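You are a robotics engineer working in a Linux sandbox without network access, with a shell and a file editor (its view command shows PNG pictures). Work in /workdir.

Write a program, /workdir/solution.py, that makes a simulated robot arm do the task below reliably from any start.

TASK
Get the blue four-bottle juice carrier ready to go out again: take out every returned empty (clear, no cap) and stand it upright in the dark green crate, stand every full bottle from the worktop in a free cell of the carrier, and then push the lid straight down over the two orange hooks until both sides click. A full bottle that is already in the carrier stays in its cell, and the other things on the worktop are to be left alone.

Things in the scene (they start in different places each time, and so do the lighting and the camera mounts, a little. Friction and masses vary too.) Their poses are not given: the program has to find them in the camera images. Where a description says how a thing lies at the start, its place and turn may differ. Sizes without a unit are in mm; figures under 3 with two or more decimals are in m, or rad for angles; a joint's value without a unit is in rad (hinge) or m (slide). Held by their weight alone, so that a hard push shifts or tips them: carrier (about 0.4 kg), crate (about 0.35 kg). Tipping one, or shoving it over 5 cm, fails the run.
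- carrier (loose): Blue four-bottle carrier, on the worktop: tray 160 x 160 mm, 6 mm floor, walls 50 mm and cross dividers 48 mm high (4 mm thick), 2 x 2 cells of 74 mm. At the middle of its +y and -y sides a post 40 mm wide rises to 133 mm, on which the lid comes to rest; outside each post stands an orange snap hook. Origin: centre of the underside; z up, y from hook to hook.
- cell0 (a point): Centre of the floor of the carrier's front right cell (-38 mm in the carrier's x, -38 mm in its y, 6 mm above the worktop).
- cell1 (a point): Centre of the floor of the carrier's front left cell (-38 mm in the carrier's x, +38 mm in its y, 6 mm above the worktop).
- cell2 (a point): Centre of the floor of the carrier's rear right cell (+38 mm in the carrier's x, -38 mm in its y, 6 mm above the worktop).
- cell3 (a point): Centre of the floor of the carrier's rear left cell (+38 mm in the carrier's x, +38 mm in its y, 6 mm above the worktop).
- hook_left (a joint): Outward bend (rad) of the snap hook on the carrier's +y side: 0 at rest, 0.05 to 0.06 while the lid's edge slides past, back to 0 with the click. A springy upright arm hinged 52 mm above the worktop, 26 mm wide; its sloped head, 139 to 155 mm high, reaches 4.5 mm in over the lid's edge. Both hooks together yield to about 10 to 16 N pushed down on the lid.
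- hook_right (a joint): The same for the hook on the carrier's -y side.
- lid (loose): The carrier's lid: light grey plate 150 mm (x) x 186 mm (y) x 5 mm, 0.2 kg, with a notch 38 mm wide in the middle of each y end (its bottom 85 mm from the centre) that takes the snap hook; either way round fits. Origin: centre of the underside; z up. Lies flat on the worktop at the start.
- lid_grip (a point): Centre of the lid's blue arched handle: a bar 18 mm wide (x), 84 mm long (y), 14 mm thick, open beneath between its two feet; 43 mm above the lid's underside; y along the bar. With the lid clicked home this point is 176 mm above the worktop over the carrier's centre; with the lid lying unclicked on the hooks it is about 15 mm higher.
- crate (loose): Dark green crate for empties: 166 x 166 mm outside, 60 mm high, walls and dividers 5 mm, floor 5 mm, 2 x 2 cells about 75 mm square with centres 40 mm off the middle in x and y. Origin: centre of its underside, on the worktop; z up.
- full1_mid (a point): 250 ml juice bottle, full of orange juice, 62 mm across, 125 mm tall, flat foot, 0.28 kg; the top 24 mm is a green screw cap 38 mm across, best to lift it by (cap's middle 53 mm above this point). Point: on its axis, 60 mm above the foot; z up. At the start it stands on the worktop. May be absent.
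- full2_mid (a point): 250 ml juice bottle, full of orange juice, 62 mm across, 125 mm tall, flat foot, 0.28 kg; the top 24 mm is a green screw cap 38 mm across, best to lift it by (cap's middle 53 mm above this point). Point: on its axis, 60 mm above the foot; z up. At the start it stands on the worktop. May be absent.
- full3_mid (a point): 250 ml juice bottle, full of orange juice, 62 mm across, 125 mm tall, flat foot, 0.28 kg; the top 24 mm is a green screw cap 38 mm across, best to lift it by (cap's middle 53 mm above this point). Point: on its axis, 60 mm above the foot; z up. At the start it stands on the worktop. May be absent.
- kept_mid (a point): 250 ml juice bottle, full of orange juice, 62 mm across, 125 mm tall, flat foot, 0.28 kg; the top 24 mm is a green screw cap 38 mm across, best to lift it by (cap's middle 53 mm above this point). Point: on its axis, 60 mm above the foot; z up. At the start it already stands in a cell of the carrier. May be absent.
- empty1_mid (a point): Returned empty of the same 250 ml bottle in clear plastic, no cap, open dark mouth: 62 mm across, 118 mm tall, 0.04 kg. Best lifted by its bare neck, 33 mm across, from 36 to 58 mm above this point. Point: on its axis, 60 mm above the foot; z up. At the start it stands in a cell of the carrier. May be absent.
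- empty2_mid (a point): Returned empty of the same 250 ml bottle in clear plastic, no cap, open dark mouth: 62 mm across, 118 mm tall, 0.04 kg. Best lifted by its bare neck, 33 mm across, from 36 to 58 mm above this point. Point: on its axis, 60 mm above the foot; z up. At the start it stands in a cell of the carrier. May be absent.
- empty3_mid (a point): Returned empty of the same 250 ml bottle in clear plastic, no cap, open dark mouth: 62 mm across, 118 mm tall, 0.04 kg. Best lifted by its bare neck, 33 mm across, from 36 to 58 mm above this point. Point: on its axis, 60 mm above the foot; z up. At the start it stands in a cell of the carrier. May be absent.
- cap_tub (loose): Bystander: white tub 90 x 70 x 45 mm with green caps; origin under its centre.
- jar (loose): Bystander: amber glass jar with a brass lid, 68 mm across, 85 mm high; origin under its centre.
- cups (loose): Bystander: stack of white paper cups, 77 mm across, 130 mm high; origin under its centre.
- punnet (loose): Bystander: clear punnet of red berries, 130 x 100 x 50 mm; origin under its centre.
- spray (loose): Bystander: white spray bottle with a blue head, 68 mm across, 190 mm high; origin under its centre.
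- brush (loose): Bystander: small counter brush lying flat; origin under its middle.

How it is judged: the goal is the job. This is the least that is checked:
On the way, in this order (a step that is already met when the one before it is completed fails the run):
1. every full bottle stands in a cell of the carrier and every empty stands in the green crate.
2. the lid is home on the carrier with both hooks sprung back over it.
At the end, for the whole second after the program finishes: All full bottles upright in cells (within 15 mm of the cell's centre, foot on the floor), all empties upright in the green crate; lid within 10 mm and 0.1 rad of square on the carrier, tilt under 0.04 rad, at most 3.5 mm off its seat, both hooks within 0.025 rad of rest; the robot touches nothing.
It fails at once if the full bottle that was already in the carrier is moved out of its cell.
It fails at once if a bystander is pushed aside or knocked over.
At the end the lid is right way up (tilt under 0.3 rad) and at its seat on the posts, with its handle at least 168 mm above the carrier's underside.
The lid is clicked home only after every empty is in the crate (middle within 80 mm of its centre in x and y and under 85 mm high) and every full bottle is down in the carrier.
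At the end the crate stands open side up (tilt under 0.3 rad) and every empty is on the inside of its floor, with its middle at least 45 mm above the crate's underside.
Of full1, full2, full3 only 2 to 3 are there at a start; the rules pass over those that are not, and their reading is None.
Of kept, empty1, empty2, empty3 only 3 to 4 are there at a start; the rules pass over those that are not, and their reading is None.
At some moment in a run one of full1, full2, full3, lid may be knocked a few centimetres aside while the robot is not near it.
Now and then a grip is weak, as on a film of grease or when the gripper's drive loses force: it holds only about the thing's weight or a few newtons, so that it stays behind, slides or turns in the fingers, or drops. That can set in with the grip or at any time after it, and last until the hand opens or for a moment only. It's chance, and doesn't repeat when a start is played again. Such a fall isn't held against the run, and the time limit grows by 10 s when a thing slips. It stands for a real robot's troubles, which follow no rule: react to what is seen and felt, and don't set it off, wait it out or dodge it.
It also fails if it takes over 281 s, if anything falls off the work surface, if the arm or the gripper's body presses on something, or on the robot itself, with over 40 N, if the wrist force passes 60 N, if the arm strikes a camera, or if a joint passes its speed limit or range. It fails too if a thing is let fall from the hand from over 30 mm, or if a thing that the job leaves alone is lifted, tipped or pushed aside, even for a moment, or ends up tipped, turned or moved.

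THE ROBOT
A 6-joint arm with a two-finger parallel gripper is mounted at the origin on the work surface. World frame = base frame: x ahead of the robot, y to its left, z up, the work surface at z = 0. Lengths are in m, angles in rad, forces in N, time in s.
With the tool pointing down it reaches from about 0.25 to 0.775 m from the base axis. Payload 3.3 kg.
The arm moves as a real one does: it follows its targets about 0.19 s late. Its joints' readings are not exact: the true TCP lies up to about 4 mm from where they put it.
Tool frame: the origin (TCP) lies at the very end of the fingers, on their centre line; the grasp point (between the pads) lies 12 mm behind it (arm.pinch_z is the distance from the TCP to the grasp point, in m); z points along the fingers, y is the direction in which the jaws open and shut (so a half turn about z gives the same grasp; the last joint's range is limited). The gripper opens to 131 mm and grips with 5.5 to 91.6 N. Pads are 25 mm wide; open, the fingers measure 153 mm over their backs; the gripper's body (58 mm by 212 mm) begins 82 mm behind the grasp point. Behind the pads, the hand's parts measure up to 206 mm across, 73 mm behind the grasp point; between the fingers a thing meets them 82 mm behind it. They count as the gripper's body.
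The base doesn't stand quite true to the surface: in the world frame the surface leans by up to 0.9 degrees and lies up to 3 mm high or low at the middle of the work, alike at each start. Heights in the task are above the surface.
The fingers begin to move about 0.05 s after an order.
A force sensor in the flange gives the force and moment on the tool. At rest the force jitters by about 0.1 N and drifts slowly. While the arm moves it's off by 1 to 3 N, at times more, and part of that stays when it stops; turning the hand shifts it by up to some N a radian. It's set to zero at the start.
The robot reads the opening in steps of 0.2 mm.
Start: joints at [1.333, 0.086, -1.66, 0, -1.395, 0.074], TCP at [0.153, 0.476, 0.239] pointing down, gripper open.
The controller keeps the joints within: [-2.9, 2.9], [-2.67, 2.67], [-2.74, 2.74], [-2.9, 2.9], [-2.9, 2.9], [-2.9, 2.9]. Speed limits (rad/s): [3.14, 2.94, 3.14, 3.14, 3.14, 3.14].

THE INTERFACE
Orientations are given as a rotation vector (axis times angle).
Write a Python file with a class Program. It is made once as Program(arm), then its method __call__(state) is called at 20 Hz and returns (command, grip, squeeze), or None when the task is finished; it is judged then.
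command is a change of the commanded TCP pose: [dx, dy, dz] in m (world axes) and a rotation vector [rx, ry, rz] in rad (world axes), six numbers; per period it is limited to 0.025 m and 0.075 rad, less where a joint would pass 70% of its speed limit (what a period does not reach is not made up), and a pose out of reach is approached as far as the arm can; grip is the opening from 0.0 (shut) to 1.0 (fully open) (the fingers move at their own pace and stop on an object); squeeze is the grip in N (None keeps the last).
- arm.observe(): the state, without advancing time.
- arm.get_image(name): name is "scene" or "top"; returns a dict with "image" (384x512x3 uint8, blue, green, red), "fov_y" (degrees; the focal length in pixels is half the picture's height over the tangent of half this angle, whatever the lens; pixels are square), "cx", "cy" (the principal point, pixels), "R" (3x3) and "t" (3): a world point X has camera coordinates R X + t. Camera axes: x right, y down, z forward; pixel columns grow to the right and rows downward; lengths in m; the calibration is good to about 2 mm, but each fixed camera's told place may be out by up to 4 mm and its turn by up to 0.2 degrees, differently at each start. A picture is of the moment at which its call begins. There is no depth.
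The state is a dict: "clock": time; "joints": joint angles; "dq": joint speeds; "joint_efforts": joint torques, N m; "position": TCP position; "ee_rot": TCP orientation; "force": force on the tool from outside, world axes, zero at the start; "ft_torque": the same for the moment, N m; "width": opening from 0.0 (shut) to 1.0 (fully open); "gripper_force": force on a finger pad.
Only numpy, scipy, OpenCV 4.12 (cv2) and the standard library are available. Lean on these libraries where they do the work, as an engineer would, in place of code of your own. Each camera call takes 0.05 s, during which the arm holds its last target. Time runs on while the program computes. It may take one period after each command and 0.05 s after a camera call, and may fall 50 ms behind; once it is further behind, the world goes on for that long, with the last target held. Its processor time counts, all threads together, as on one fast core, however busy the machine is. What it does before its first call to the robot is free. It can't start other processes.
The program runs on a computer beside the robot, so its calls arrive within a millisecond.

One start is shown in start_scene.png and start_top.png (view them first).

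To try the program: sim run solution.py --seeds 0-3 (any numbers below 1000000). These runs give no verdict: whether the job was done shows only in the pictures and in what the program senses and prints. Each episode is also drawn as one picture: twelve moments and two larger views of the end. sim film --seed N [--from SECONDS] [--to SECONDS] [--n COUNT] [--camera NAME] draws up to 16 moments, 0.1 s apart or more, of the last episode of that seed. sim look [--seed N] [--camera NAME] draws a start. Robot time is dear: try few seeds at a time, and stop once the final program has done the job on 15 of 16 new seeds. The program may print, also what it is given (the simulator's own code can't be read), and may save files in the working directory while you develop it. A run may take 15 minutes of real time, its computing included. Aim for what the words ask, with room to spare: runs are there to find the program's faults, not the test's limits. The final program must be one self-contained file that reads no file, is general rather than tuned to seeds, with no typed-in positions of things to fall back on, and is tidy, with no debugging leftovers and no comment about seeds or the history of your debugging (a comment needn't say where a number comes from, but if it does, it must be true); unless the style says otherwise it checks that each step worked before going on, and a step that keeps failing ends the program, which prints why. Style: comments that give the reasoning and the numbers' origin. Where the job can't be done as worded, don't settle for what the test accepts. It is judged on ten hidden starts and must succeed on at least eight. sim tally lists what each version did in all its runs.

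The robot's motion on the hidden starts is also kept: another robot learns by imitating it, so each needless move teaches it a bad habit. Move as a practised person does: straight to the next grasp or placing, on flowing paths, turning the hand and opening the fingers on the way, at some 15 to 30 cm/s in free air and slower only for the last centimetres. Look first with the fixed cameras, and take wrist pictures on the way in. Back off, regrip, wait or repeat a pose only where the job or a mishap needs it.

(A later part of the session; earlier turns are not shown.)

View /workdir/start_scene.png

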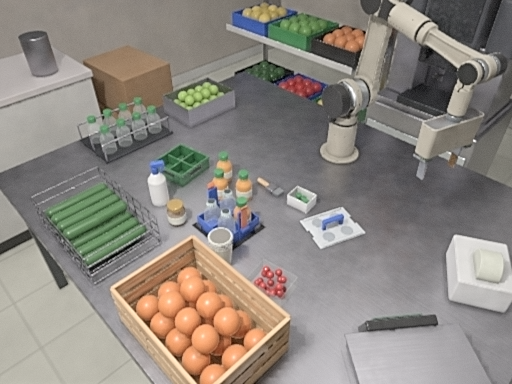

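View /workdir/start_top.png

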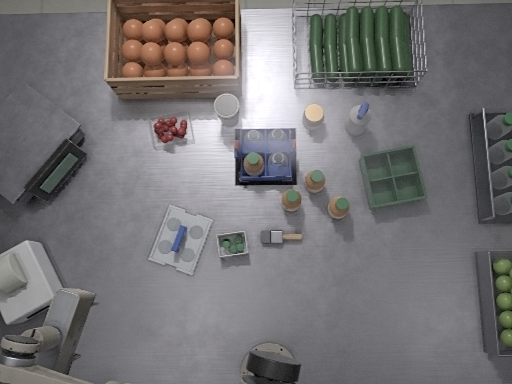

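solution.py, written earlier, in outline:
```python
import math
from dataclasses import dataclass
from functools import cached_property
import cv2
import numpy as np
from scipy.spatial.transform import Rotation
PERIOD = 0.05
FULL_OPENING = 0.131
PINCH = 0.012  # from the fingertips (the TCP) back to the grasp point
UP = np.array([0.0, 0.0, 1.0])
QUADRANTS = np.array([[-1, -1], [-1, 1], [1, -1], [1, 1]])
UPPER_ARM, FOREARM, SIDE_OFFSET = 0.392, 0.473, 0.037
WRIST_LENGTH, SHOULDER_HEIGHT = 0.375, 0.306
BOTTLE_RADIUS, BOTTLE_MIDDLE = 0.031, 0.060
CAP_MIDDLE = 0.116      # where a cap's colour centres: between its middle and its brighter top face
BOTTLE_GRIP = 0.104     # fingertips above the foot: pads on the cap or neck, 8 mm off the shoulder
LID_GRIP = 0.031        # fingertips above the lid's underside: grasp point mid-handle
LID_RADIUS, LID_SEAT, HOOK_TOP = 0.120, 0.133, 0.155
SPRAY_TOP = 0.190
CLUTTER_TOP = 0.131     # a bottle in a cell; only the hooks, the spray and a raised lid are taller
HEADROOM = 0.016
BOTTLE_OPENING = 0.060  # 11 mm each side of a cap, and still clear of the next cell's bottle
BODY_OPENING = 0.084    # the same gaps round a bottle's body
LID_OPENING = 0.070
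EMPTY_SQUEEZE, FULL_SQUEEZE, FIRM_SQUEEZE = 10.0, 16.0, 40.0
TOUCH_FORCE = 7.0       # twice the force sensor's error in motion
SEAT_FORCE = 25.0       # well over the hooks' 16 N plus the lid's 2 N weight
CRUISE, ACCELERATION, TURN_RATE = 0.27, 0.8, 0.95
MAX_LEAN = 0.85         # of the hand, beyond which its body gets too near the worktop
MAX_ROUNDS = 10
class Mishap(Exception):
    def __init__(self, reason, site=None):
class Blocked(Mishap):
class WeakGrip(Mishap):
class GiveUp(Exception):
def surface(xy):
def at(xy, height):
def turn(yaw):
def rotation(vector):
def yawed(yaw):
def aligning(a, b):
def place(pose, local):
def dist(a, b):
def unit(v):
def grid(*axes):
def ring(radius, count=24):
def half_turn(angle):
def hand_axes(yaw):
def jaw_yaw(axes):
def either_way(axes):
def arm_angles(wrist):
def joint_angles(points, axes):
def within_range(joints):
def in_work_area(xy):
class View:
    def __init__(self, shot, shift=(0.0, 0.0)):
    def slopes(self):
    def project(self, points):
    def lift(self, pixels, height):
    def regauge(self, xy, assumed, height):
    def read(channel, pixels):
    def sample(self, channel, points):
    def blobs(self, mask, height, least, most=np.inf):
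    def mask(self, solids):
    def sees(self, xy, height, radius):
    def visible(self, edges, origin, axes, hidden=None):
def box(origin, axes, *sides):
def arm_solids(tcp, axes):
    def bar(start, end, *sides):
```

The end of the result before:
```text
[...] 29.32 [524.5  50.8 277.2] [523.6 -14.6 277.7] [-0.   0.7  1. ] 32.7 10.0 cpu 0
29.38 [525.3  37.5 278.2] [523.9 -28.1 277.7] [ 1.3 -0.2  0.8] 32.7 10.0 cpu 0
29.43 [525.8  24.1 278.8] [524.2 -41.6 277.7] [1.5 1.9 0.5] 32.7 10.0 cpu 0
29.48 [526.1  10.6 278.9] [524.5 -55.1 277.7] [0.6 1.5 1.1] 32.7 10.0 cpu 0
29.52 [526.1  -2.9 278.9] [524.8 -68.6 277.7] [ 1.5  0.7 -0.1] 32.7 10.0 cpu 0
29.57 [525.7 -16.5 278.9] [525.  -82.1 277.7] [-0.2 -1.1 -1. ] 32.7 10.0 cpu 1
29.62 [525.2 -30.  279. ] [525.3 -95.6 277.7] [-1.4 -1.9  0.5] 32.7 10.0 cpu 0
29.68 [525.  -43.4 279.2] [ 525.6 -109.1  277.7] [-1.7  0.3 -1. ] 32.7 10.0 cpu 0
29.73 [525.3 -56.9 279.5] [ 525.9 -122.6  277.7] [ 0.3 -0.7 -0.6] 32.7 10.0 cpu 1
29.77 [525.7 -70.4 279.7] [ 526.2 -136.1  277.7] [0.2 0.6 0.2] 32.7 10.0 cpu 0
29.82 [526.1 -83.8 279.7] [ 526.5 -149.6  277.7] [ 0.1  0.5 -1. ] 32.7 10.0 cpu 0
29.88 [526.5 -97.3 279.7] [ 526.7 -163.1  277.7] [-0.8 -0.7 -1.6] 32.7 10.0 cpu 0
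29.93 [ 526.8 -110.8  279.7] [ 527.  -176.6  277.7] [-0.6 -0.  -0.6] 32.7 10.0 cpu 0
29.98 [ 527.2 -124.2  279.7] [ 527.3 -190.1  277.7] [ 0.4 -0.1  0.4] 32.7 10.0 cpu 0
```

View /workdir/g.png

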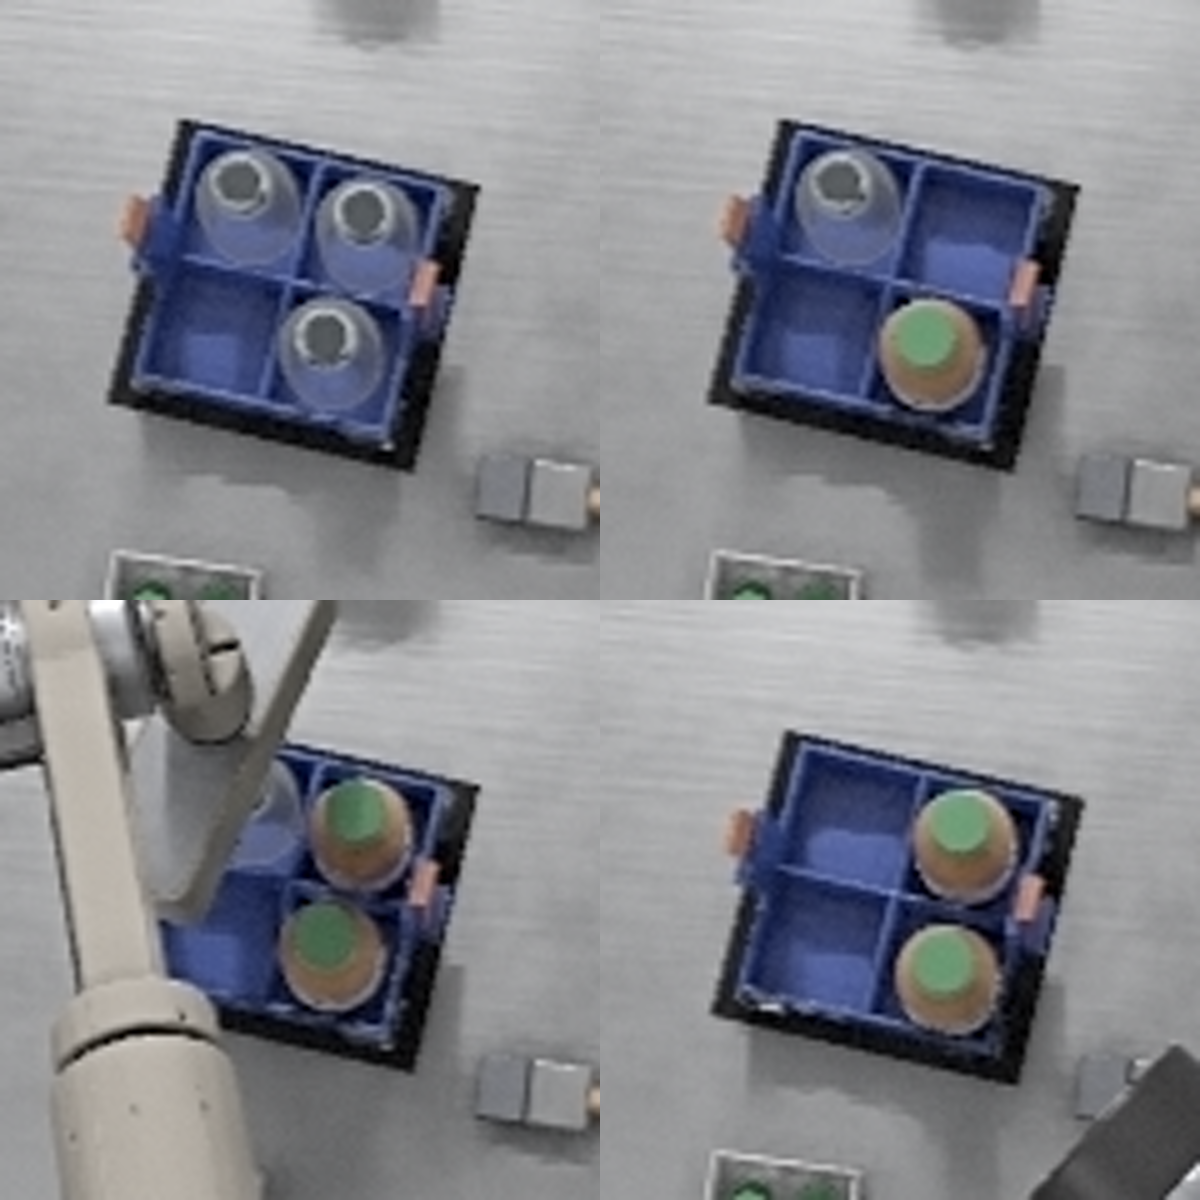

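```bash
cd /workdir && sim film --seed 7 --from 27.6 --to 30.6 --n 16 --camera scene; sim film --help | head -20
```

```text
picture: /workdir/pics/part_2_7.png
usage: sim film [-h] [--seed SEED] [--from START] [--to STOP] [--n N]
                [--camera CAMERA]

options:
  -h, --help       show this help message and exit
  --seed SEED
  --from START
  --to STOP
  --n N
  --camera CAMERA
```

View /workdir/pics/part_2_7.png

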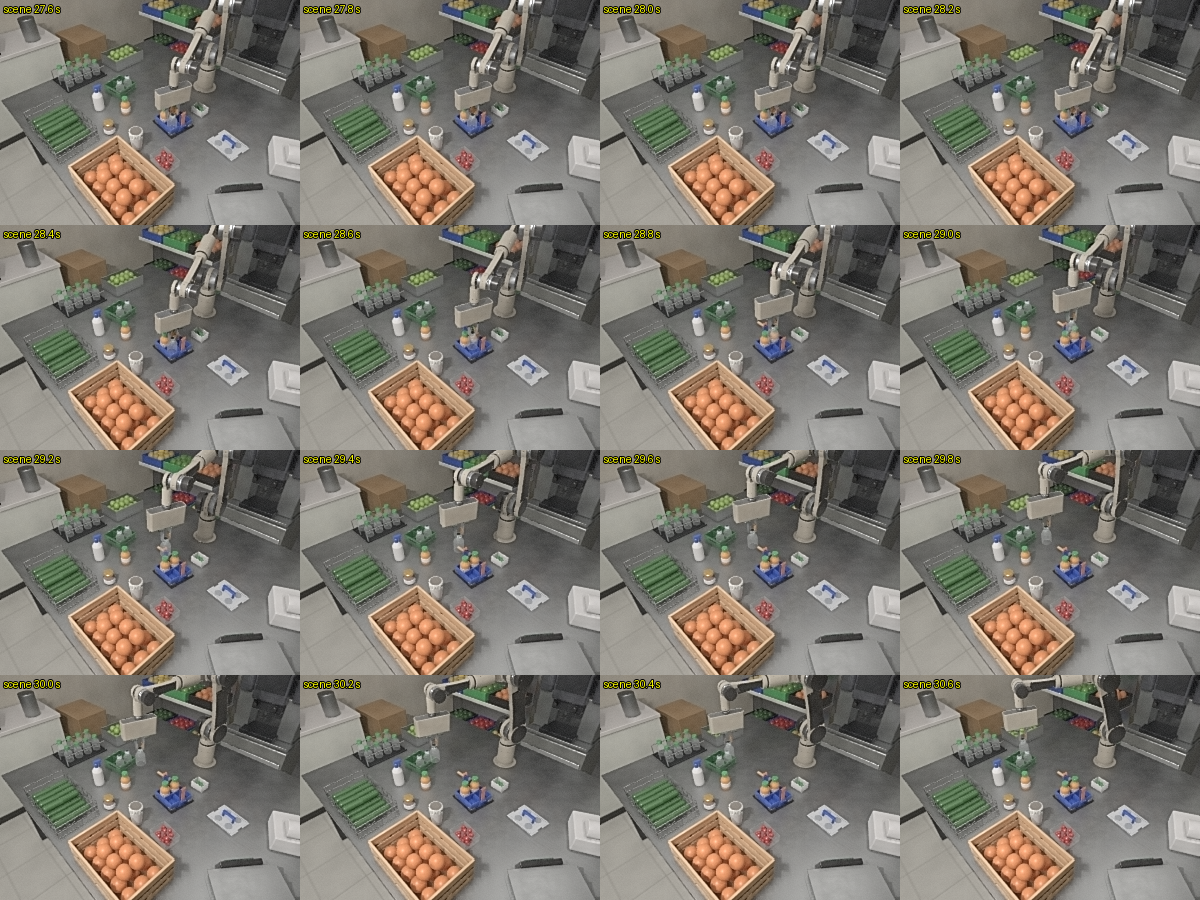

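```bash
cd /workdir && python - <<'E'
import cv2,numpy as np
im=cv2.imread('pics/part_2_7.png')
fr=[im[r*225:(r+1)*225,c*300:(c+1)*300] for r in range(4) for c in range(4)]
cr=[cv2.resize(f[85:145,145:205],None,fx=6,fy=6,interpolation=2) for f in fr]
cv2.imwrite('g.png',np.vstack([np.hstack(cr[i:i+4]) for i in (0,4,8,12)]))
for i,f in enumerate(fr):
    p=f[124:140,150:196].astype(float); w=np.clip(70-p.mean(2),0,None); yy,xx=np.indices(w.shape); print(27.6+.2*i,(w*xx).sum()/w.sum(),(w*yy).sum()/w.sum())
E
```

View /workdir/g.png

```text
27.6 26.518967607829552 6.36324268144812
27.8 26.517313019390578 6.366170360110803
28.0 26.560729800173764 6.3807124239791495
28.200000000000003 26.519234116623153 6.348476936466493
28.400000000000002 26.58498971898561 6.40747087045922
28.6 26.42410865874363 6.337351443123939
28.8 26.472422464375526 6.374518021793798
29.0 26.596054888507716 6.39468267581475
29.200000000000003 26.71886559802713 6.403382067993659
29.400000000000002 26.76064016883574 6.407667956384102
29.6 26.743328651685392 6.43943117977528
29.8 26.623471015777344 6.447970218046446
30.0 26.679092382495952 6.4289573203673696
30.200000000000003 26.515467625899273 6.404856115107913
30.400000000000002 26.62143776429491 6.416804559661704
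30.6 26.649050986229994 6.393561592854484
```

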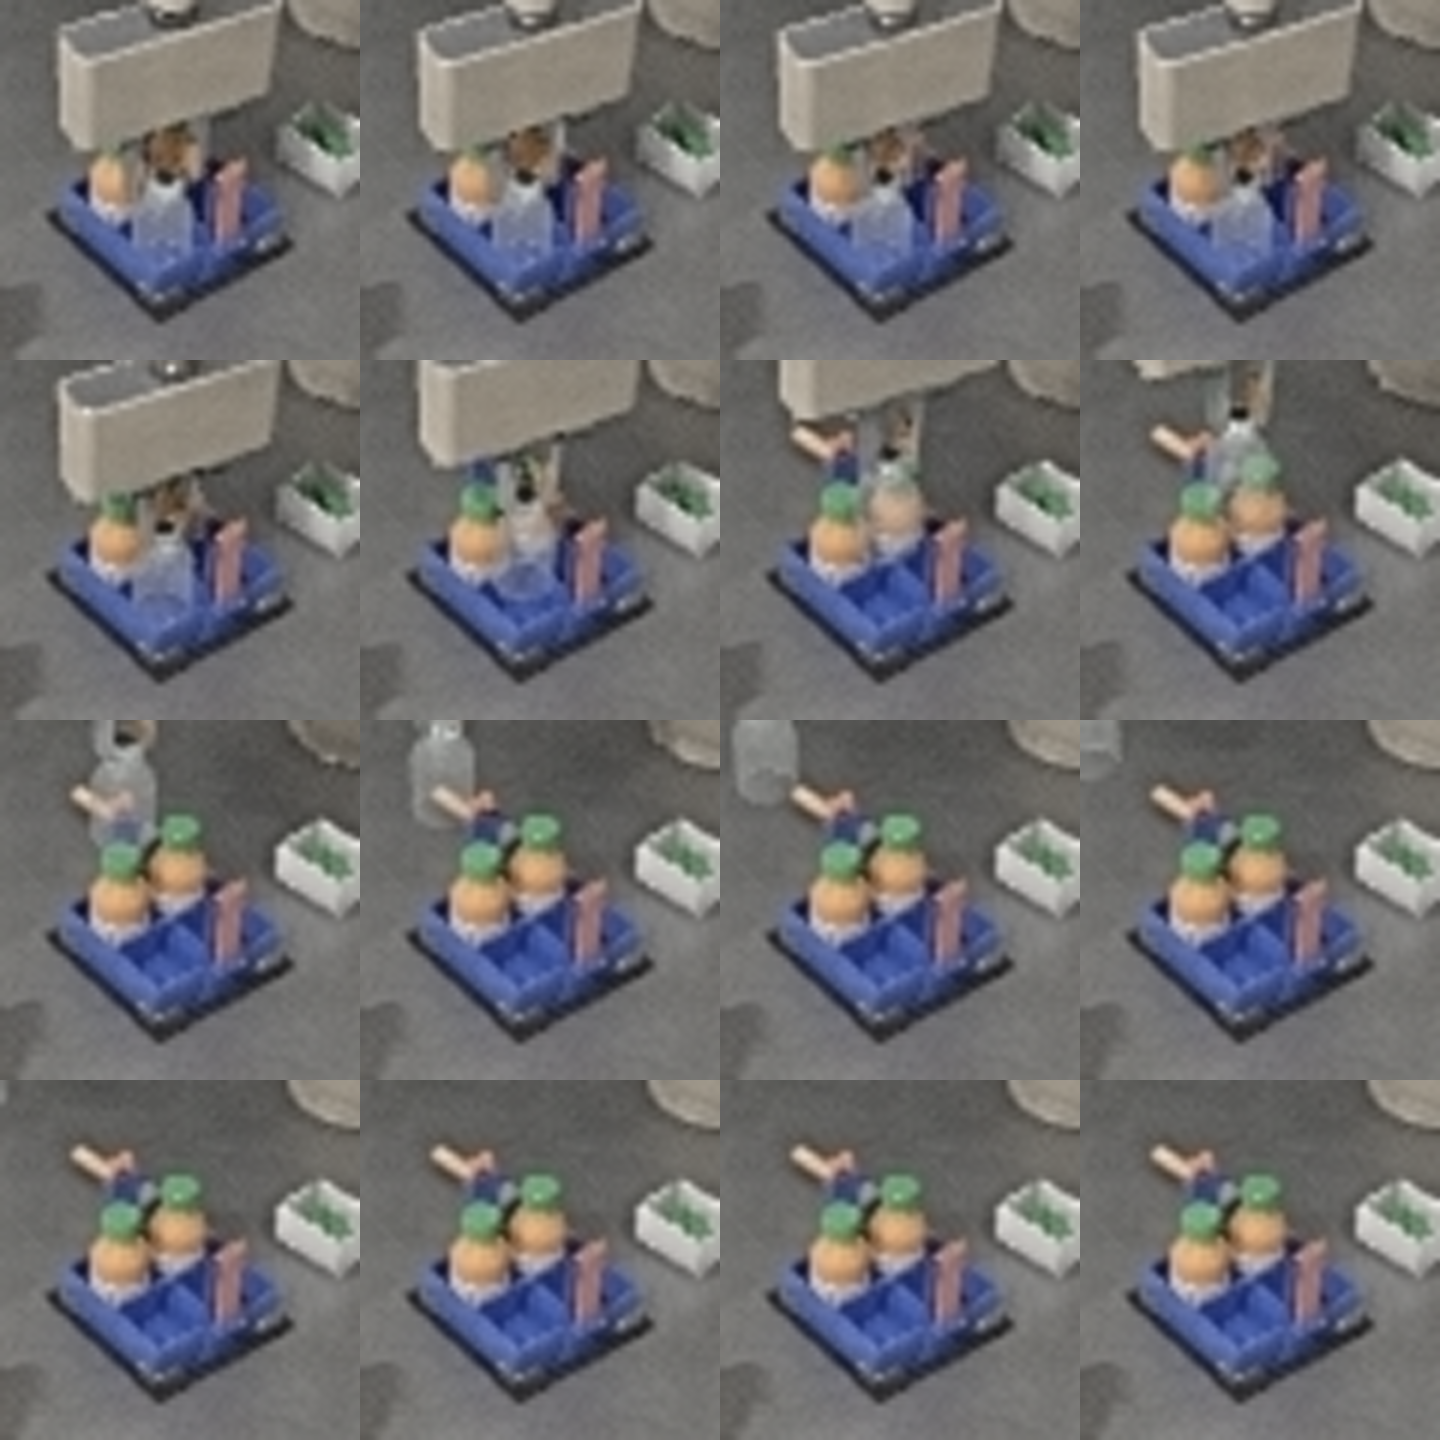

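```bash
cd /workdir && sim film --seed 7 --from 30.4 --to 32.65 --n 16 --camera top; python - <<'E'
import cv2,numpy as np
im=cv2.imread('pics/part_3_7.png'); print(im.shape)
fr=[im[r*225:(r+1)*225,c*300:(c+1)*300] for r in range(4) for c in range(4)]
cr=[cv2.resize(f[98:158,105:165],None,fx=6,fy=6,interpolation=2) for f in fr]
cv2.imwrite('g.png',np.vstack([np.hstack(cr[i:i+4]) for i in (0,4,8,12)]))
E
```

View /workdir/g.png

```text
picture: /workdir/pics/part_3_7.png
(900, 1200, 3)
```

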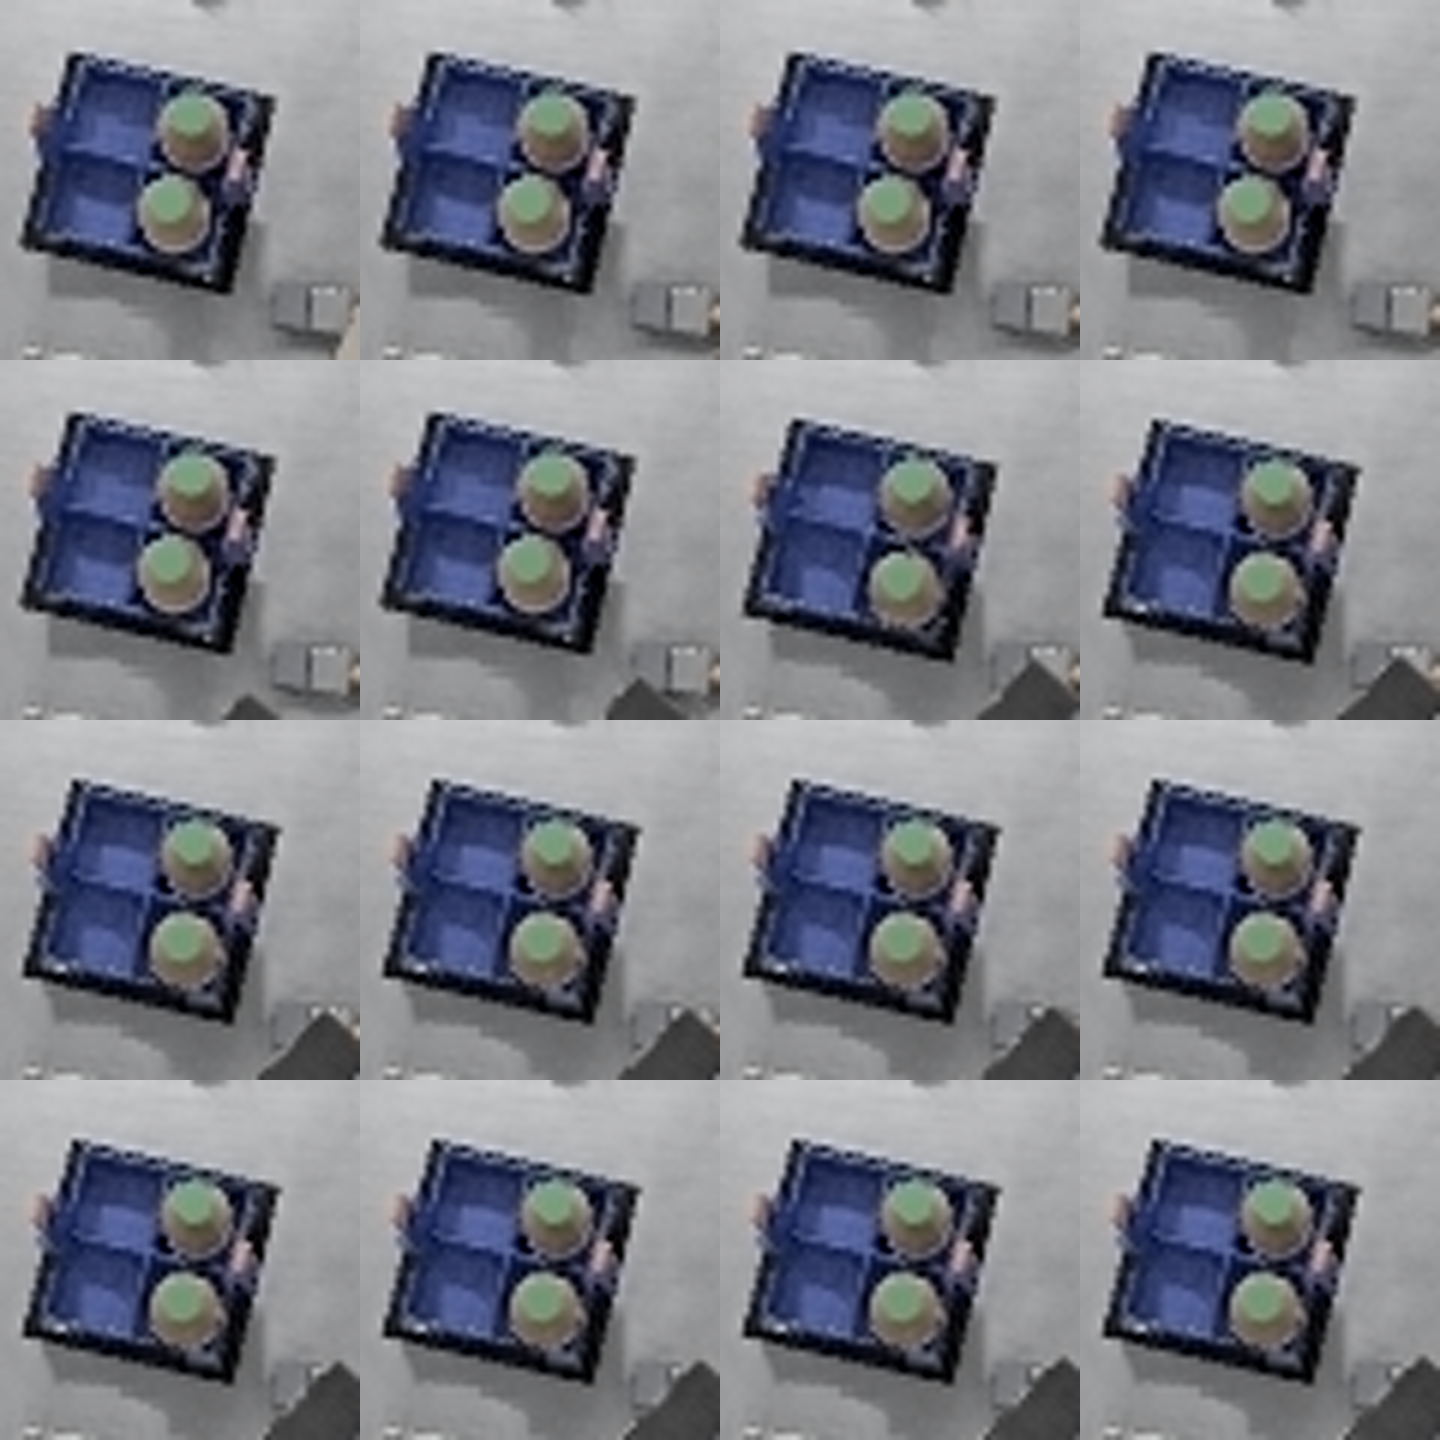

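```bash
cd /workdir && cat > t18.py <<'E'
from solution import *
import pickle,sys,time,glob
np.set_printoptions(precision=1,suppress=True,linewidth=200)
def V(p,shift=(0,0)):
    v=View(p[2],shift); v.hidden=v.mask(arm_solids(p[1]['position'],rotation(p[1]['ee_rot']))); return v
for t in sys.argv[1:]:
    log,pics=pickle.load(open('logs/%s.pkl'%t,'rb')); w=World(V(pics[0]),V(pics[1])); P=w.carrier.pose
    print(t)
    for p in pics[:2]+pics[8:]:
        v=V(p,w.scene_shift if p[0]=='scene' else (0,0)); e=v.visible(CARRIER_EDGES,at(P,0),yawed(P[2]))
        if not e: continue
        t0=time.time(); _,s0=fit(v,e,P,.0015,.01,rounds=1); q,s=fit(v,e,P,.015,.08)
        print('  %5s %.1f vis %.2f stay %.2f best %.2f'%(p[0],p[1]['clock'],sum(len(x[0]) for x in e)/sum(len(x[0]) for x in CARRIER_EDGES),s0,s),(q-P)*1e3,'%.0fms'%((time.time()-t0)*1e3))
E
python t18.py s7 s0 s3 s6
```

```text
s7
    top 0.0 vis 1.00 stay 0.51 best 0.51 [0. 0. 0.] 36ms
  scene 0.1 vis 1.00 stay 0.16 best 0.16 [ 0.3 -0.7  8.9] 22ms
    top 2.3 vis 0.34 stay 0.51 best 0.52 [-0.3  0.3  3. ] 11ms
    top 7.7 vis 0.96 stay 0.52 best 0.52 [ 0.  0. -3.] 28ms
  scene 8.5 vis 1.00 stay 0.17 best 0.17 [-1.  -0.3  8.9] 20ms
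  scene 8.8 vis 1.00 stay 0.18 best 0.18 [-1.  -0.7  3. ] 26ms
    top 9.5 vis 1.00 stay 0.52 best 0.52 [0. 0. 0.] 23ms
    top 20.1 vis 1.00 stay 0.51 best 0.51 [0. 0. 0.] 35ms
    top 20.8 vis 1.00 stay 0.51 best 0.51 [0. 0. 0.] 28ms
    top 21.1 vis 1.00 stay 0.50 best 0.50 [0. 0. 0.] 30ms
  scene 21.4 vis 1.00 stay 0.16 best 0.16 [-0.3  0.3  3. ] 24ms
    top 22.1 vis 1.00 stay 0.51 best 0.51 [0. 0. 0.] 33ms
    top 25.9 vis 0.25 stay 0.50 best 0.49 [-0.7  0.   8.9] 14ms
    top 27.7 vis 0.57 stay 0.43 best 0.43 [ 0.  0. -3.] 15ms
    top 32.7 vis 1.00 stay 0.08 best 0.47 [-8.  -3.7 -5.9] 33ms
    top 34.2 vis 1.00 stay 0.08 best 0.47 [-8.  -3.7 -5.9] 37ms
  scene 34.2 vis 1.00 stay 0.05 best 0.17 [ -8.3  -3.  -17.8] 23ms
    top 34.9 vis 1.00 stay 0.08 best 0.47 [-8.  -3.7 -5.9] 35ms
    top 35.2 vis 1.00 stay 0.08 best 0.47 [-8.  -3.7 -5.9] 28ms
    top 35.4 vis 1.00 stay 0.08 best 0.47 [-8.  -3.7 -5.9] 40ms
  scene 35.7 vis 1.00 stay 0.05 best 0.16 [ -8.3  -3.3 -14.8] 28ms
    top 36.5 vis 1.00 stay 0.08 best 0.48 [-8.  -3.7 -5.9] 37ms
    top 37.4 vis 1.00 stay 0.08 best 0.47 [-8.  -3.7 -5.9] 31ms
    top 41.2 vis 0.57 stay 0.06 best 0.42 [-8.3 -3.7  0. ] 18ms
  scene 42.6 vis 1.00 stay 0.04 best 0.13 [-10.   -4.   -5.9] 24ms
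  scene 42.9 vis 1.00 stay 0.04 best 0.13 [-10.   -3.   -5.9] 34ms
  scene 43.2 vis 1.00 stay 0.04 best 0.13 [-9.7 -2.3 -5.9] 24ms
  scene 43.5 vis 1.00 stay 0.04 best 0.13 [-10.   -3.3   0. ] 34ms
    top 44.3 vis 1.00 stay 0.06 best 0.47 [-8.  -4.  -5.9] 32ms
    top 45.3 vis 1.00 stay 0.06 best 0.47 [-8.  -3.7 -3. ] 47ms
    top 47.5 vis 0.93 stay 0.03 best 0.38 [-8.7 -4.  -3. ] 21ms
    top 47.8 vis 0.61 stay 0.02 best 0.29 [ -7.   -3.3 -23.7] 15ms
    top 49.5 vis 0.38 stay 0.10 best 0.24 [-6.  -2.7 -3. ] 11ms
    top 51.0 vis 0.78 stay 0.00 best 0.21 [-7.3 -3.   0. ] 18ms
  scene 51.1 vis 1.00 stay 0.06 best 0.13 [-9.7 -3.7  8.9] 23ms
    top 51.4 vis 0.82 stay 0.00 best 0.21 [-6.3 -3.   3. ] 19ms
  scene 51.4 vis 1.00 stay 0.06 best 0.13 [-9.  -3.   5.9] 24ms
s0
    top 0.0 vis 1.00 stay 0.40 best 0.40 [0. 0. 3.] 21ms
  scene 0.1 vis 1.00 stay 0.22 best 0.22 [0.  0.7 5.9] 21ms
    top 2.5 vis 0.35 stay 0.37 best 0.38 [  0.7  -1.3 -11.9] 8ms
    top 3.2 vis 0.27 stay 0.37 best 0.37 [  1.3  -1.3 -14.8] 9ms
    top 8.0 vis 1.00 stay 0.42 best 0.42 [0. 0. 0.] 22ms
    top 8.7 vis 1.00 stay 0.41 best 0.41 [0. 0. 3.] 23ms
  scene 8.9 vis 1.00 stay 0.22 best 0.22 [0.  0.7 5.9] 17ms
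    top 9.7 vis 1.00 stay 0.42 best 0.42 [0. 0. 0.] 19ms
    top 13.9 vis 0.26 stay 0.40 best 0.40 [ 0.  -1.3 -3. ] 9ms
    top 15.8 vis 0.55 stay 0.31 best 0.31 [-0.3 -1.7  3. ] 16ms
    top 20.6 vis 1.00 stay 0.41 best 0.41 [ 0.  -0.3  3. ] 23ms
    top 21.5 vis 1.00 stay 0.41 best 0.41 [ 0.  -0.3  3. ] 19ms
    top 21.8 vis 1.00 stay 0.41 best 0.41 [ 0.  -0.3  3. ] 24ms
    top 22.1 vis 1.00 stay 0.41 best 0.41 [0. 0. 0.] 25ms
  scene 22.4 vis 1.00 stay 0.22 best 0.22 [-0.3  0.7  3. ] 26ms
    top 23.1 vis 1.00 stay 0.41 best 0.41 [0. 0. 0.] 27ms
    top 27.0 vis 0.57 stay 0.32 best 0.32 [-0.3 -0.7  3. ] 17ms
  scene 28.7 vis 1.00 stay 0.16 best 0.16 [-1.   0.7  0. ] 27ms
  scene 29.1 vis 1.00 stay 0.15 best 0.15 [-0.7  1.   0. ] 28ms
  scene 29.4 vis 1.00 stay 0.15 best 0.14 [-0.7  0.  -8.9] 24ms
  scene 29.8 vis 1.00 stay 0.15 best 0.14 [-1.7  0.   0. ] 26ms
    top 30.5 vis 1.00 stay 0.34 best 0.34 [ 0.  -1.7 -3. ] 24ms
    top 33.5 vis 0.81 stay 0.23 best 0.23 [  0.3  -1.  -11.9] 23ms
    top 33.6 vis 0.65 stay 0.24 best 0.24 [-0.3 -1.   3. ] 20ms
    top 35.3 vis 0.42 stay 0.28 best 0.28 [ 0.  -2.3 -8.9] 15ms
    top 36.8 vis 0.89 stay 0.22 best 0.22 [  0.3  -2.  -11.9] 25ms
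  scene 36.9 vis 1.00 stay 0.16 best 0.16 [-0.3  1.   8.9] 24ms
    top 37.2 vis 0.89 stay 0.22 best 0.22 [  0.3  -2.  -11.9] 22ms
  scene 37.2 vis 1.00 stay 0.15 best 0.15 [-0.3  1.   8.9] 35ms
s3
    top 0.0 vis 1.00 stay 0.44 best 0.44 [ 0.  -0.3  3. ] 24ms
  scene 0.1 vis 1.00 stay 0.14 best 0.15 [-0.3 -1.   0. ] 24ms
    top 2.2 vis 1.00 stay 0.45 best 0.45 [ 0.  -0.3  3. ] 25ms
    top 2.5 vis 0.91 stay 0.45 best 0.45 [ 0.  -0.3  3. ] 22ms
    top 2.8 vis 0.67 stay 0.46 best 0.46 [-0.3  0.  -3. ] 18ms
    top 3.6 vis 0.56 stay 0.41 best 0.41 [-0.7  0.   0. ] 16ms
    top 7.8 vis 1.00 stay 0.45 best 0.45 [ 0.  -0.3  3. ] 23ms
    top 8.5 vis 1.00 stay 0.45 best 0.45 [ 0.  -0.3  3. ] 24ms
    top 8.8 vis 1.00 stay 0.44 best 0.44 [ 0.  -0.3  3. ] 17ms
  scene 9.1 vis 1.00 stay 0.16 best 0.16 [0.  0.3 8.9] 20ms
  scene 9.4 vis 1.00 stay 0.15 best 0.15 [0.  0.3 0. ] 21ms
    top 10.2 vis 0.66 stay 0.48 best 0.48 [-0.3  0.  -3. ] 16ms
    top 13.8 vis 0.59 stay 0.42 best 0.42 [-0.7  0.   0. ] 15ms
    top 19.8 vis 1.00 stay 0.43 best 0.43 [-0.7  0.  -3. ] 22ms
    top 20.5 vis 1.00 stay 0.43 best 0.43 [-0.7  0.  -3. ] 20ms
  scene 20.8 vis 1.00 stay 0.13 best 0.13 [ 0.3 -0.3  0. ] 21ms
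  scene 21.1 vis 1.00 stay 0.13 best 0.13 [-1.  -0.3  0. ] 21ms
    top 21.8 vis 0.62 stay 0.46 best 0.46 [-0.3  0.3  3. ] 15ms
  scene 26.7 vis 1.00 stay 0.09 best 0.09 [-1.   0.3  0. ] 15ms
    top 27.4 vis 0.65 stay 0.40 best 0.40 [-0.7  0.3  0. ] 12ms
    top 30.8 vis 0.51 stay 0.37 best 0.38 [-1.  -0.3  3. ] 13ms
  scene 32.1 vis 1.00 stay 0.08 best 0.07 [ 16.7  -0.7 -47.4] 21ms
  scene 32.3 vis 1.00 stay 0.08 best 0.08 [15.   0.7 -8.9] 20ms
  scene 32.7 vis 1.00 stay 0.08 best 0.08 [15.   0.7 -8.9] 23ms
  scene 33.0 vis 1.00 stay 0.08 best 0.08 [-1.  -0.3  0. ] 20ms
    top 33.7 vis 1.00 stay 0.39 best 0.39 [-0.7  0.  -3. ] 21ms
    top 36.1 vis 0.76 stay 0.29 best 0.28 [-1.  0.  3.] 18ms
    top 36.3 vis 0.59 stay 0.30 best 0.30 [-1.  -0.7  0. ] 15ms
    top 38.0 vis 0.35 stay 0.10 best 0.18 [  2.  -16.3 -14.8] 10ms
    top 39.5 vis 0.74 stay 0.09 best 0.16 [  0.  -16.7  20.7] 18ms
  scene 39.5 vis 1.00 stay 0.11 best 0.11 [-1.7 -1.   0. ] 23ms
    top 39.8 vis 0.74 stay 0.09 best 0.16 [  0.3 -17.   23.7] 18ms
  scene 39.8 vis 1.00 stay 0.10 best 0.10 [-1.7 -1.   0. ] 21ms
s6
    top 0.0 vis 1.00 stay 0.36 best 0.36 [0.3 0.  0. ] 25ms
  scene 0.1 vis 1.00 stay 0.23 best 0.23 [-0.3  1.   3. ] 23ms
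    top 2.4 vis 0.76 stay 0.36 best 0.35 [0.3 0.3 0. ] 20ms
  scene 2.7 vis 1.00 stay 0.21 best 0.21 [ 0.3 -0.3  8.9] 24ms
    top 3.5 vis 0.37 stay 0.37 best 0.37 [ 0.7 -0.7  5.9] 13ms
    top 6.9 vis 0.59 stay 0.36 best 0.36 [-0.3  0.7  3. ] 16ms
    top 12.5 vis 1.00 stay 0.37 best 0.37 [0.  0.3 0. ] 26ms
    top 14.8 vis 0.56 stay 0.36 best 0.36 [-0.3  0.   3. ] 16ms
    top 18.4 vis 1.00 stay 0.38 best 0.38 [0.  0.7 3. ] 25ms
    top 19.7 vis 1.00 stay 0.36 best 0.36 [ 0.   0.7 -3. ] 28ms
    top 20.0 vis 0.58 stay 0.36 best 0.36 [-0.3  0.7  3. ] 19ms
    top 20.3 vis 0.26 stay 0.42 best 0.42 [ 0.7  0.7 -5.9] 11ms
  scene 20.6 vis 1.00 stay 0.16 best 0.18 [-1.  4.  3.] 29ms
    top 22.2 vis 0.34 stay 0.27 best 0.32 [  1.3   3.  -14.8] 13ms
  scene 22.3 vis 1.00 stay 0.15 best 0.17 [ 0.7  3.3 17.8] 29ms
    top 22.7 vis 0.30 stay 0.28 best 0.33 [  1.3   3.  -20.7] 12ms
    top 23.3 vis 0.29 stay 0.30 best 0.36 [-0.7  4.3  0. ] 11ms
  scene 23.6 vis 1.00 stay 0.16 best 0.19 [0.7 3.7 8.9] 26ms
    top 24.4 vis 0.99 stay 0.30 best 0.36 [ 0.   3.7 -3. ] 28ms
  scene 29.2 vis 1.00 stay 0.14 best 0.17 [0.3 4.7 3. ] 28ms
    top 30.0 vis 0.26 stay 0.24 best 0.31 [ -2.    3.7 -11.9] 10ms
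    top 33.4 vis 0.59 stay 0.29 best 0.36 [ 0.   3.3 -3. ] 19ms
  scene 36.5 vis 1.00 stay 0.14 best 0.16 [-0.7  3.7 11.9] 30ms
  scene 36.9 vis 1.00 stay 0.14 best 0.15 [1.3 2.7 8.9] 26ms
  scene 37.3 vis 1.00 stay 0.15 best 0.16 [1.  3.7 5.9] 27ms
  scene 37.5 vis 1.00 stay 0.16 best 0.18 [ 0.7  3.7 17.8] 28ms
    top 38.3 vis 1.00 stay 0.29 best 0.36 [ 0.   3.7 -3. ] 29ms
    top 41.8 vis 0.28 stay 0.14 best 0.15 [-0.3  4.   3. ] 11ms
    top 43.4 vis 0.40 stay 0.20 best 0.24 [-1.   4.   8.9] 15ms
    top 44.9 vis 0.81 stay 0.16 best 0.18 [-0.7  4.   3. ] 24ms
  scene 45.0 vis 1.00 stay 0.13 best 0.14 [ 2.7  2.7 14.8] 27ms
    top 47.2 vis 0.81 stay 0.15 best 0.17 [-1.   4.3 14.8] 24ms
  scene 47.2 vis 1.00 stay 0.13 best 0.14 [ 2.7  2.7 26.7] 27ms
```

```bash
cd /workdir && cat > t19.py <<'E'
from solution import *
import pickle,sys,time,glob
np.set_printoptions(precision=1,suppress=True,linewidth=200)
def V(p,shift=(0,0)):
    v=View(p[2],shift); v.hidden=v.mask(arm_solids(p[1]['position'],rotation(p[1]['ee_rot']))); return v
def E(view,P):
    eye=(view.eye[:2]-P[:2])@turn(P[2])
    out=[]
    for o,*r in [(rectangle(0.095, 0.0995, 0.001, step=0.003), "luma", 1, 30),(rectangle(0.080, 0.080, 0.002), "b", -1, 15)]:
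        out.append((o[np.sum(o[:,3:]*(eye-o[:,:2]),1)>0],*r))
    return out
for t in sys.argv[1:]:
    log,pics=pickle.load(open('logs/%s.pkl'%t,'rb')); w=World(V(pics[0]),V(pics[1])); P=w.carrier.pose
    print(t)
    for p in pics:
      if p[0]=='scene':
        v=V(p,w.scene_shift); s=''
        for e in (E(v,P)[:1],E(v,P)):
            e=v.visible(e,at(P,0),yawed(P[2]))
            if not e: continue
            _,s0=fit(v,e,P,.0015,.01,rounds=1); q,s1=fit(v,e,P,.018,.08)
            s+=' | stay %.2f best %.2f %-20s'%(s0,s1,(q-P)*1e3)
        print('%5.1f'%p[1]['clock'],s)
E
python t19.py s7 s0 s3 s6 s1 s4
```

```text
s7
  0.1  | stay 0.45 best 0.45 [-1.2  1.2 -3. ]     | stay 0.46 best 0.46 [-1.2  1.2  5.9]    
  8.5  | stay 0.44 best 0.44 [-1.2  1.2 -3. ]     | stay 0.46 best 0.46 [-1.2  0.8  3. ]    
  8.8  | stay 0.45 best 0.45 [-1.6  1.2  5.9]     | stay 0.46 best 0.46 [-1.2  0.8  3. ]    
 21.4  | stay 0.44 best 0.44 [-1.6  1.2  5.9]     | stay 0.46 best 0.46 [-1.2  1.2  5.9]    
 34.2  | stay 0.25 best 0.45 [-9.2 -2.4 -3. ]     | stay 0.29 best 0.47 [-8.8 -3.2 -3. ]    
 35.7  | stay 0.25 best 0.44 [-9.2 -3.2  0. ]     | stay 0.29 best 0.47 [-8.4 -2.8 -3. ]    
 42.6  | stay 0.25 best 0.45 [-9.6 -2.4 -3. ]     | stay 0.29 best 0.47 [-8.8 -3.2 -3. ]    
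 42.9  | stay 0.26 best 0.45 [-9.6 -2.4 -3. ]     | stay 0.29 best 0.47 [-9.2 -3.2 -3. ]    
 43.2  | stay 0.26 best 0.45 [-9.6 -2.4 -3. ]     | stay 0.30 best 0.47 [-9.2 -2.4 -3. ]    
 43.5  | stay 0.24 best 0.45 [-9.2 -3.2  3. ]     | stay 0.28 best 0.47 [-9.2 -3.2  3. ]    
 51.1  | stay 0.26 best 0.45 [-9.2 -3.2  0. ]     | stay 0.29 best 0.47 [-8.8 -3.2  3. ]    
 51.4  | stay 0.25 best 0.45 [-9.2 -3.2  3. ]     | stay 0.29 best 0.47 [-9.2 -3.2  3. ]    
s0
  0.1  | stay 0.47 best 0.47 [ 0.8 -0.4  5.9]     | stay 0.48 best 0.48 [ 0.8 -1.2 11.9]    
  8.9  | stay 0.46 best 0.46 [ 0.8 -0.8 11.9]     | stay 0.48 best 0.48 [ 0.8 -1.2 11.9]    
 22.4  | stay 0.46 best 0.46 [ 0.8 -0.8  8.9]     | stay 0.47 best 0.47 [ 0.8 -1.2 11.9]    
 28.7  | stay 0.46 best 0.46 [ 0.8 -0.8  8.9]     | stay 0.46 best 0.46 [ 1.2 -0.8 20.7]    
 29.1  | stay 0.44 best 0.44 [ 0.8 -0.4 11.9]     | stay 0.44 best 0.44 [ 1.2 -0.8 14.8]    
 29.4  | stay 0.43 best 0.43 [ 0.4 -0.4  5.9]     | stay 0.43 best 0.43 [ 1.6 -0.8  8.9]    
 29.8  | stay 0.43 best 0.43 [ 0.4 -0.4  5.9]     | stay 0.44 best 0.44 [ 1.2  0.4 11.9]    
 36.9  | stay 0.46 best 0.46 [ 0.8 -0.4  5.9]     | stay 0.47 best 0.47 [ 1.2 -0.8  5.9]    
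 37.2  | stay 0.46 best 0.46 [ 0.8 -0.4  5.9]     | stay 0.47 best 0.47 [ 0.8 -0.8 14.8]    
s3
  0.1  | stay 0.37 best 0.37 [0.8 0.8 8.9]        | stay 0.37 best 0.37 [0.4 0.4 5.9]       
  9.1  | stay 0.37 best 0.36 [1.6 0.8 5.9]        | stay 0.37 best 0.37 [0.4 0.8 5.9]       
  9.4  | stay 0.37 best 0.37 [0.4 0.  5.9]        | stay 0.37 best 0.37 [0.4 0.4 5.9]       
 20.8  | stay 0.36 best 0.36 [0.4 0.  3. ]        | stay 0.37 best 0.37 [-3.6  0.   3. ]    
 21.1  | stay 0.36 best 0.36 [0.4 0.4 5.9]        | stay 0.37 best 0.37 [-3.6  0.   3. ]    
 26.7  | stay 0.36 best 0.36 [0.4 0.4 5.9]        | stay 0.37 best 0.37 [-3.6  0.   3. ]    
 32.1  | stay 0.36 best 0.36 [0.4 0.4 5.9]        | stay 0.37 best 0.37 [-3.6  0.4  5.9]    
 32.3  | stay 0.36 best 0.36 [0.4 0.  3. ]        | stay 0.37 best 0.37 [-2.8  0.8  0. ]    
 32.7  | stay 0.37 best 0.37 [0.4 0.  3. ]        | stay 0.38 best 0.38 [-2.4  0.   3. ]    
 33.0  | stay 0.37 best 0.37 [0.4 0.4 3. ]        | stay 0.37 best 0.37 [-2.8  0.8  0. ]    
 39.5  | stay 0.36 best 0.36 [ 0.4 -0.4  3. ]     | stay 0.37 best 0.37 [-3.6  0.   3. ]    
 39.8  | stay 0.36 best 0.36 [0.4 0.  3. ]        | stay 0.37 best 0.37 [-3.6  0.   3. ]    
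s6
  0.1  | stay 0.56 best 0.56 [0.8 0.4 3. ]        | stay 0.49 best 0.49 [1.2 0.8 5.9]       
  2.7  | stay 0.58 best 0.58 [0.8 0.8 5.9]        | stay 0.52 best 0.52 [ 0.8  0.8 -5.9]    
 20.6  | stay 0.53 best 0.57 [1.2 4.  5.9]        | stay 0.47 best 0.50 [ 1.2  4.  11.9]    
 22.3  | stay 0.53 best 0.57 [0.8 4.  3. ]        | stay 0.47 best 0.50 [ 1.2  4.  11.9]    
 23.6  | stay 0.54 best 0.57 [0.8 3.6 5.9]        | stay 0.47 best 0.50 [0.8 3.6 5.9]       
 29.2  | stay 0.53 best 0.56 [0.8 4.  5.9]        | stay 0.46 best 0.49 [ 2.   4.4 -3. ]    
 36.5  | stay 0.55 best 0.58 [0.8 3.6 5.9]        | stay 0.47 best 0.50 [1.2 4.  3. ]       
 36.9  | stay 0.55 best 0.58 [0.8 3.6 5.9]        | stay 0.48 best 0.50 [0.8 3.6 5.9]       
 37.3  | stay 0.56 best 0.59 [0.8 3.6 5.9]        | stay 0.49 best 0.52 [ 0.8  3.6 -3. ]    
 37.5  | stay 0.56 best 0.59 [1.2 4.  3. ]        | stay 0.49 best 0.51 [ 1.6  4.  -3. ]    
 45.0  | stay 0.51 best 0.54 [1.2 4.  3. ]        | stay 0.45 best 0.48 [1.2 4.4 3. ]       
 47.2  | stay 0.50 best 0.54 [0.8 4.4 3. ]        | stay 0.45 best 0.48 [1.6 3.6 5.9]       
s1
  0.1  | stay 0.37 best 0.37 [-0.4 -0.4 -5.9]     | stay 0.37 best 0.37 [0.  0.4 5.9]       
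 51.6  | stay 0.35 best 0.37 [-1.6  3.2 11.9]     | stay 0.34 best 0.38 [-0.4  3.6 17.8]    
 51.9  | stay 0.35 best 0.38 [-1.6  3.2 11.9]     | stay 0.34 best 0.37 [0.  3.2 8.9]       
s4
  0.1  | stay 0.29 best 0.29 [-0.8  1.2  3. ]     | stay 0.25 best 0.26 [-2.   1.2 -3. ]    
 36.0  | stay 0.23 best 0.23 [-2.4 -0.4 14.8]     | stay 0.21 best 0.20 [-2.  -0.4 14.8]    
 36.4  | stay 0.23 best 0.23 [-1.6 -1.2 14.8]     | stay 0.21 best 0.21 [-2.4 -0.4 11.9]
```

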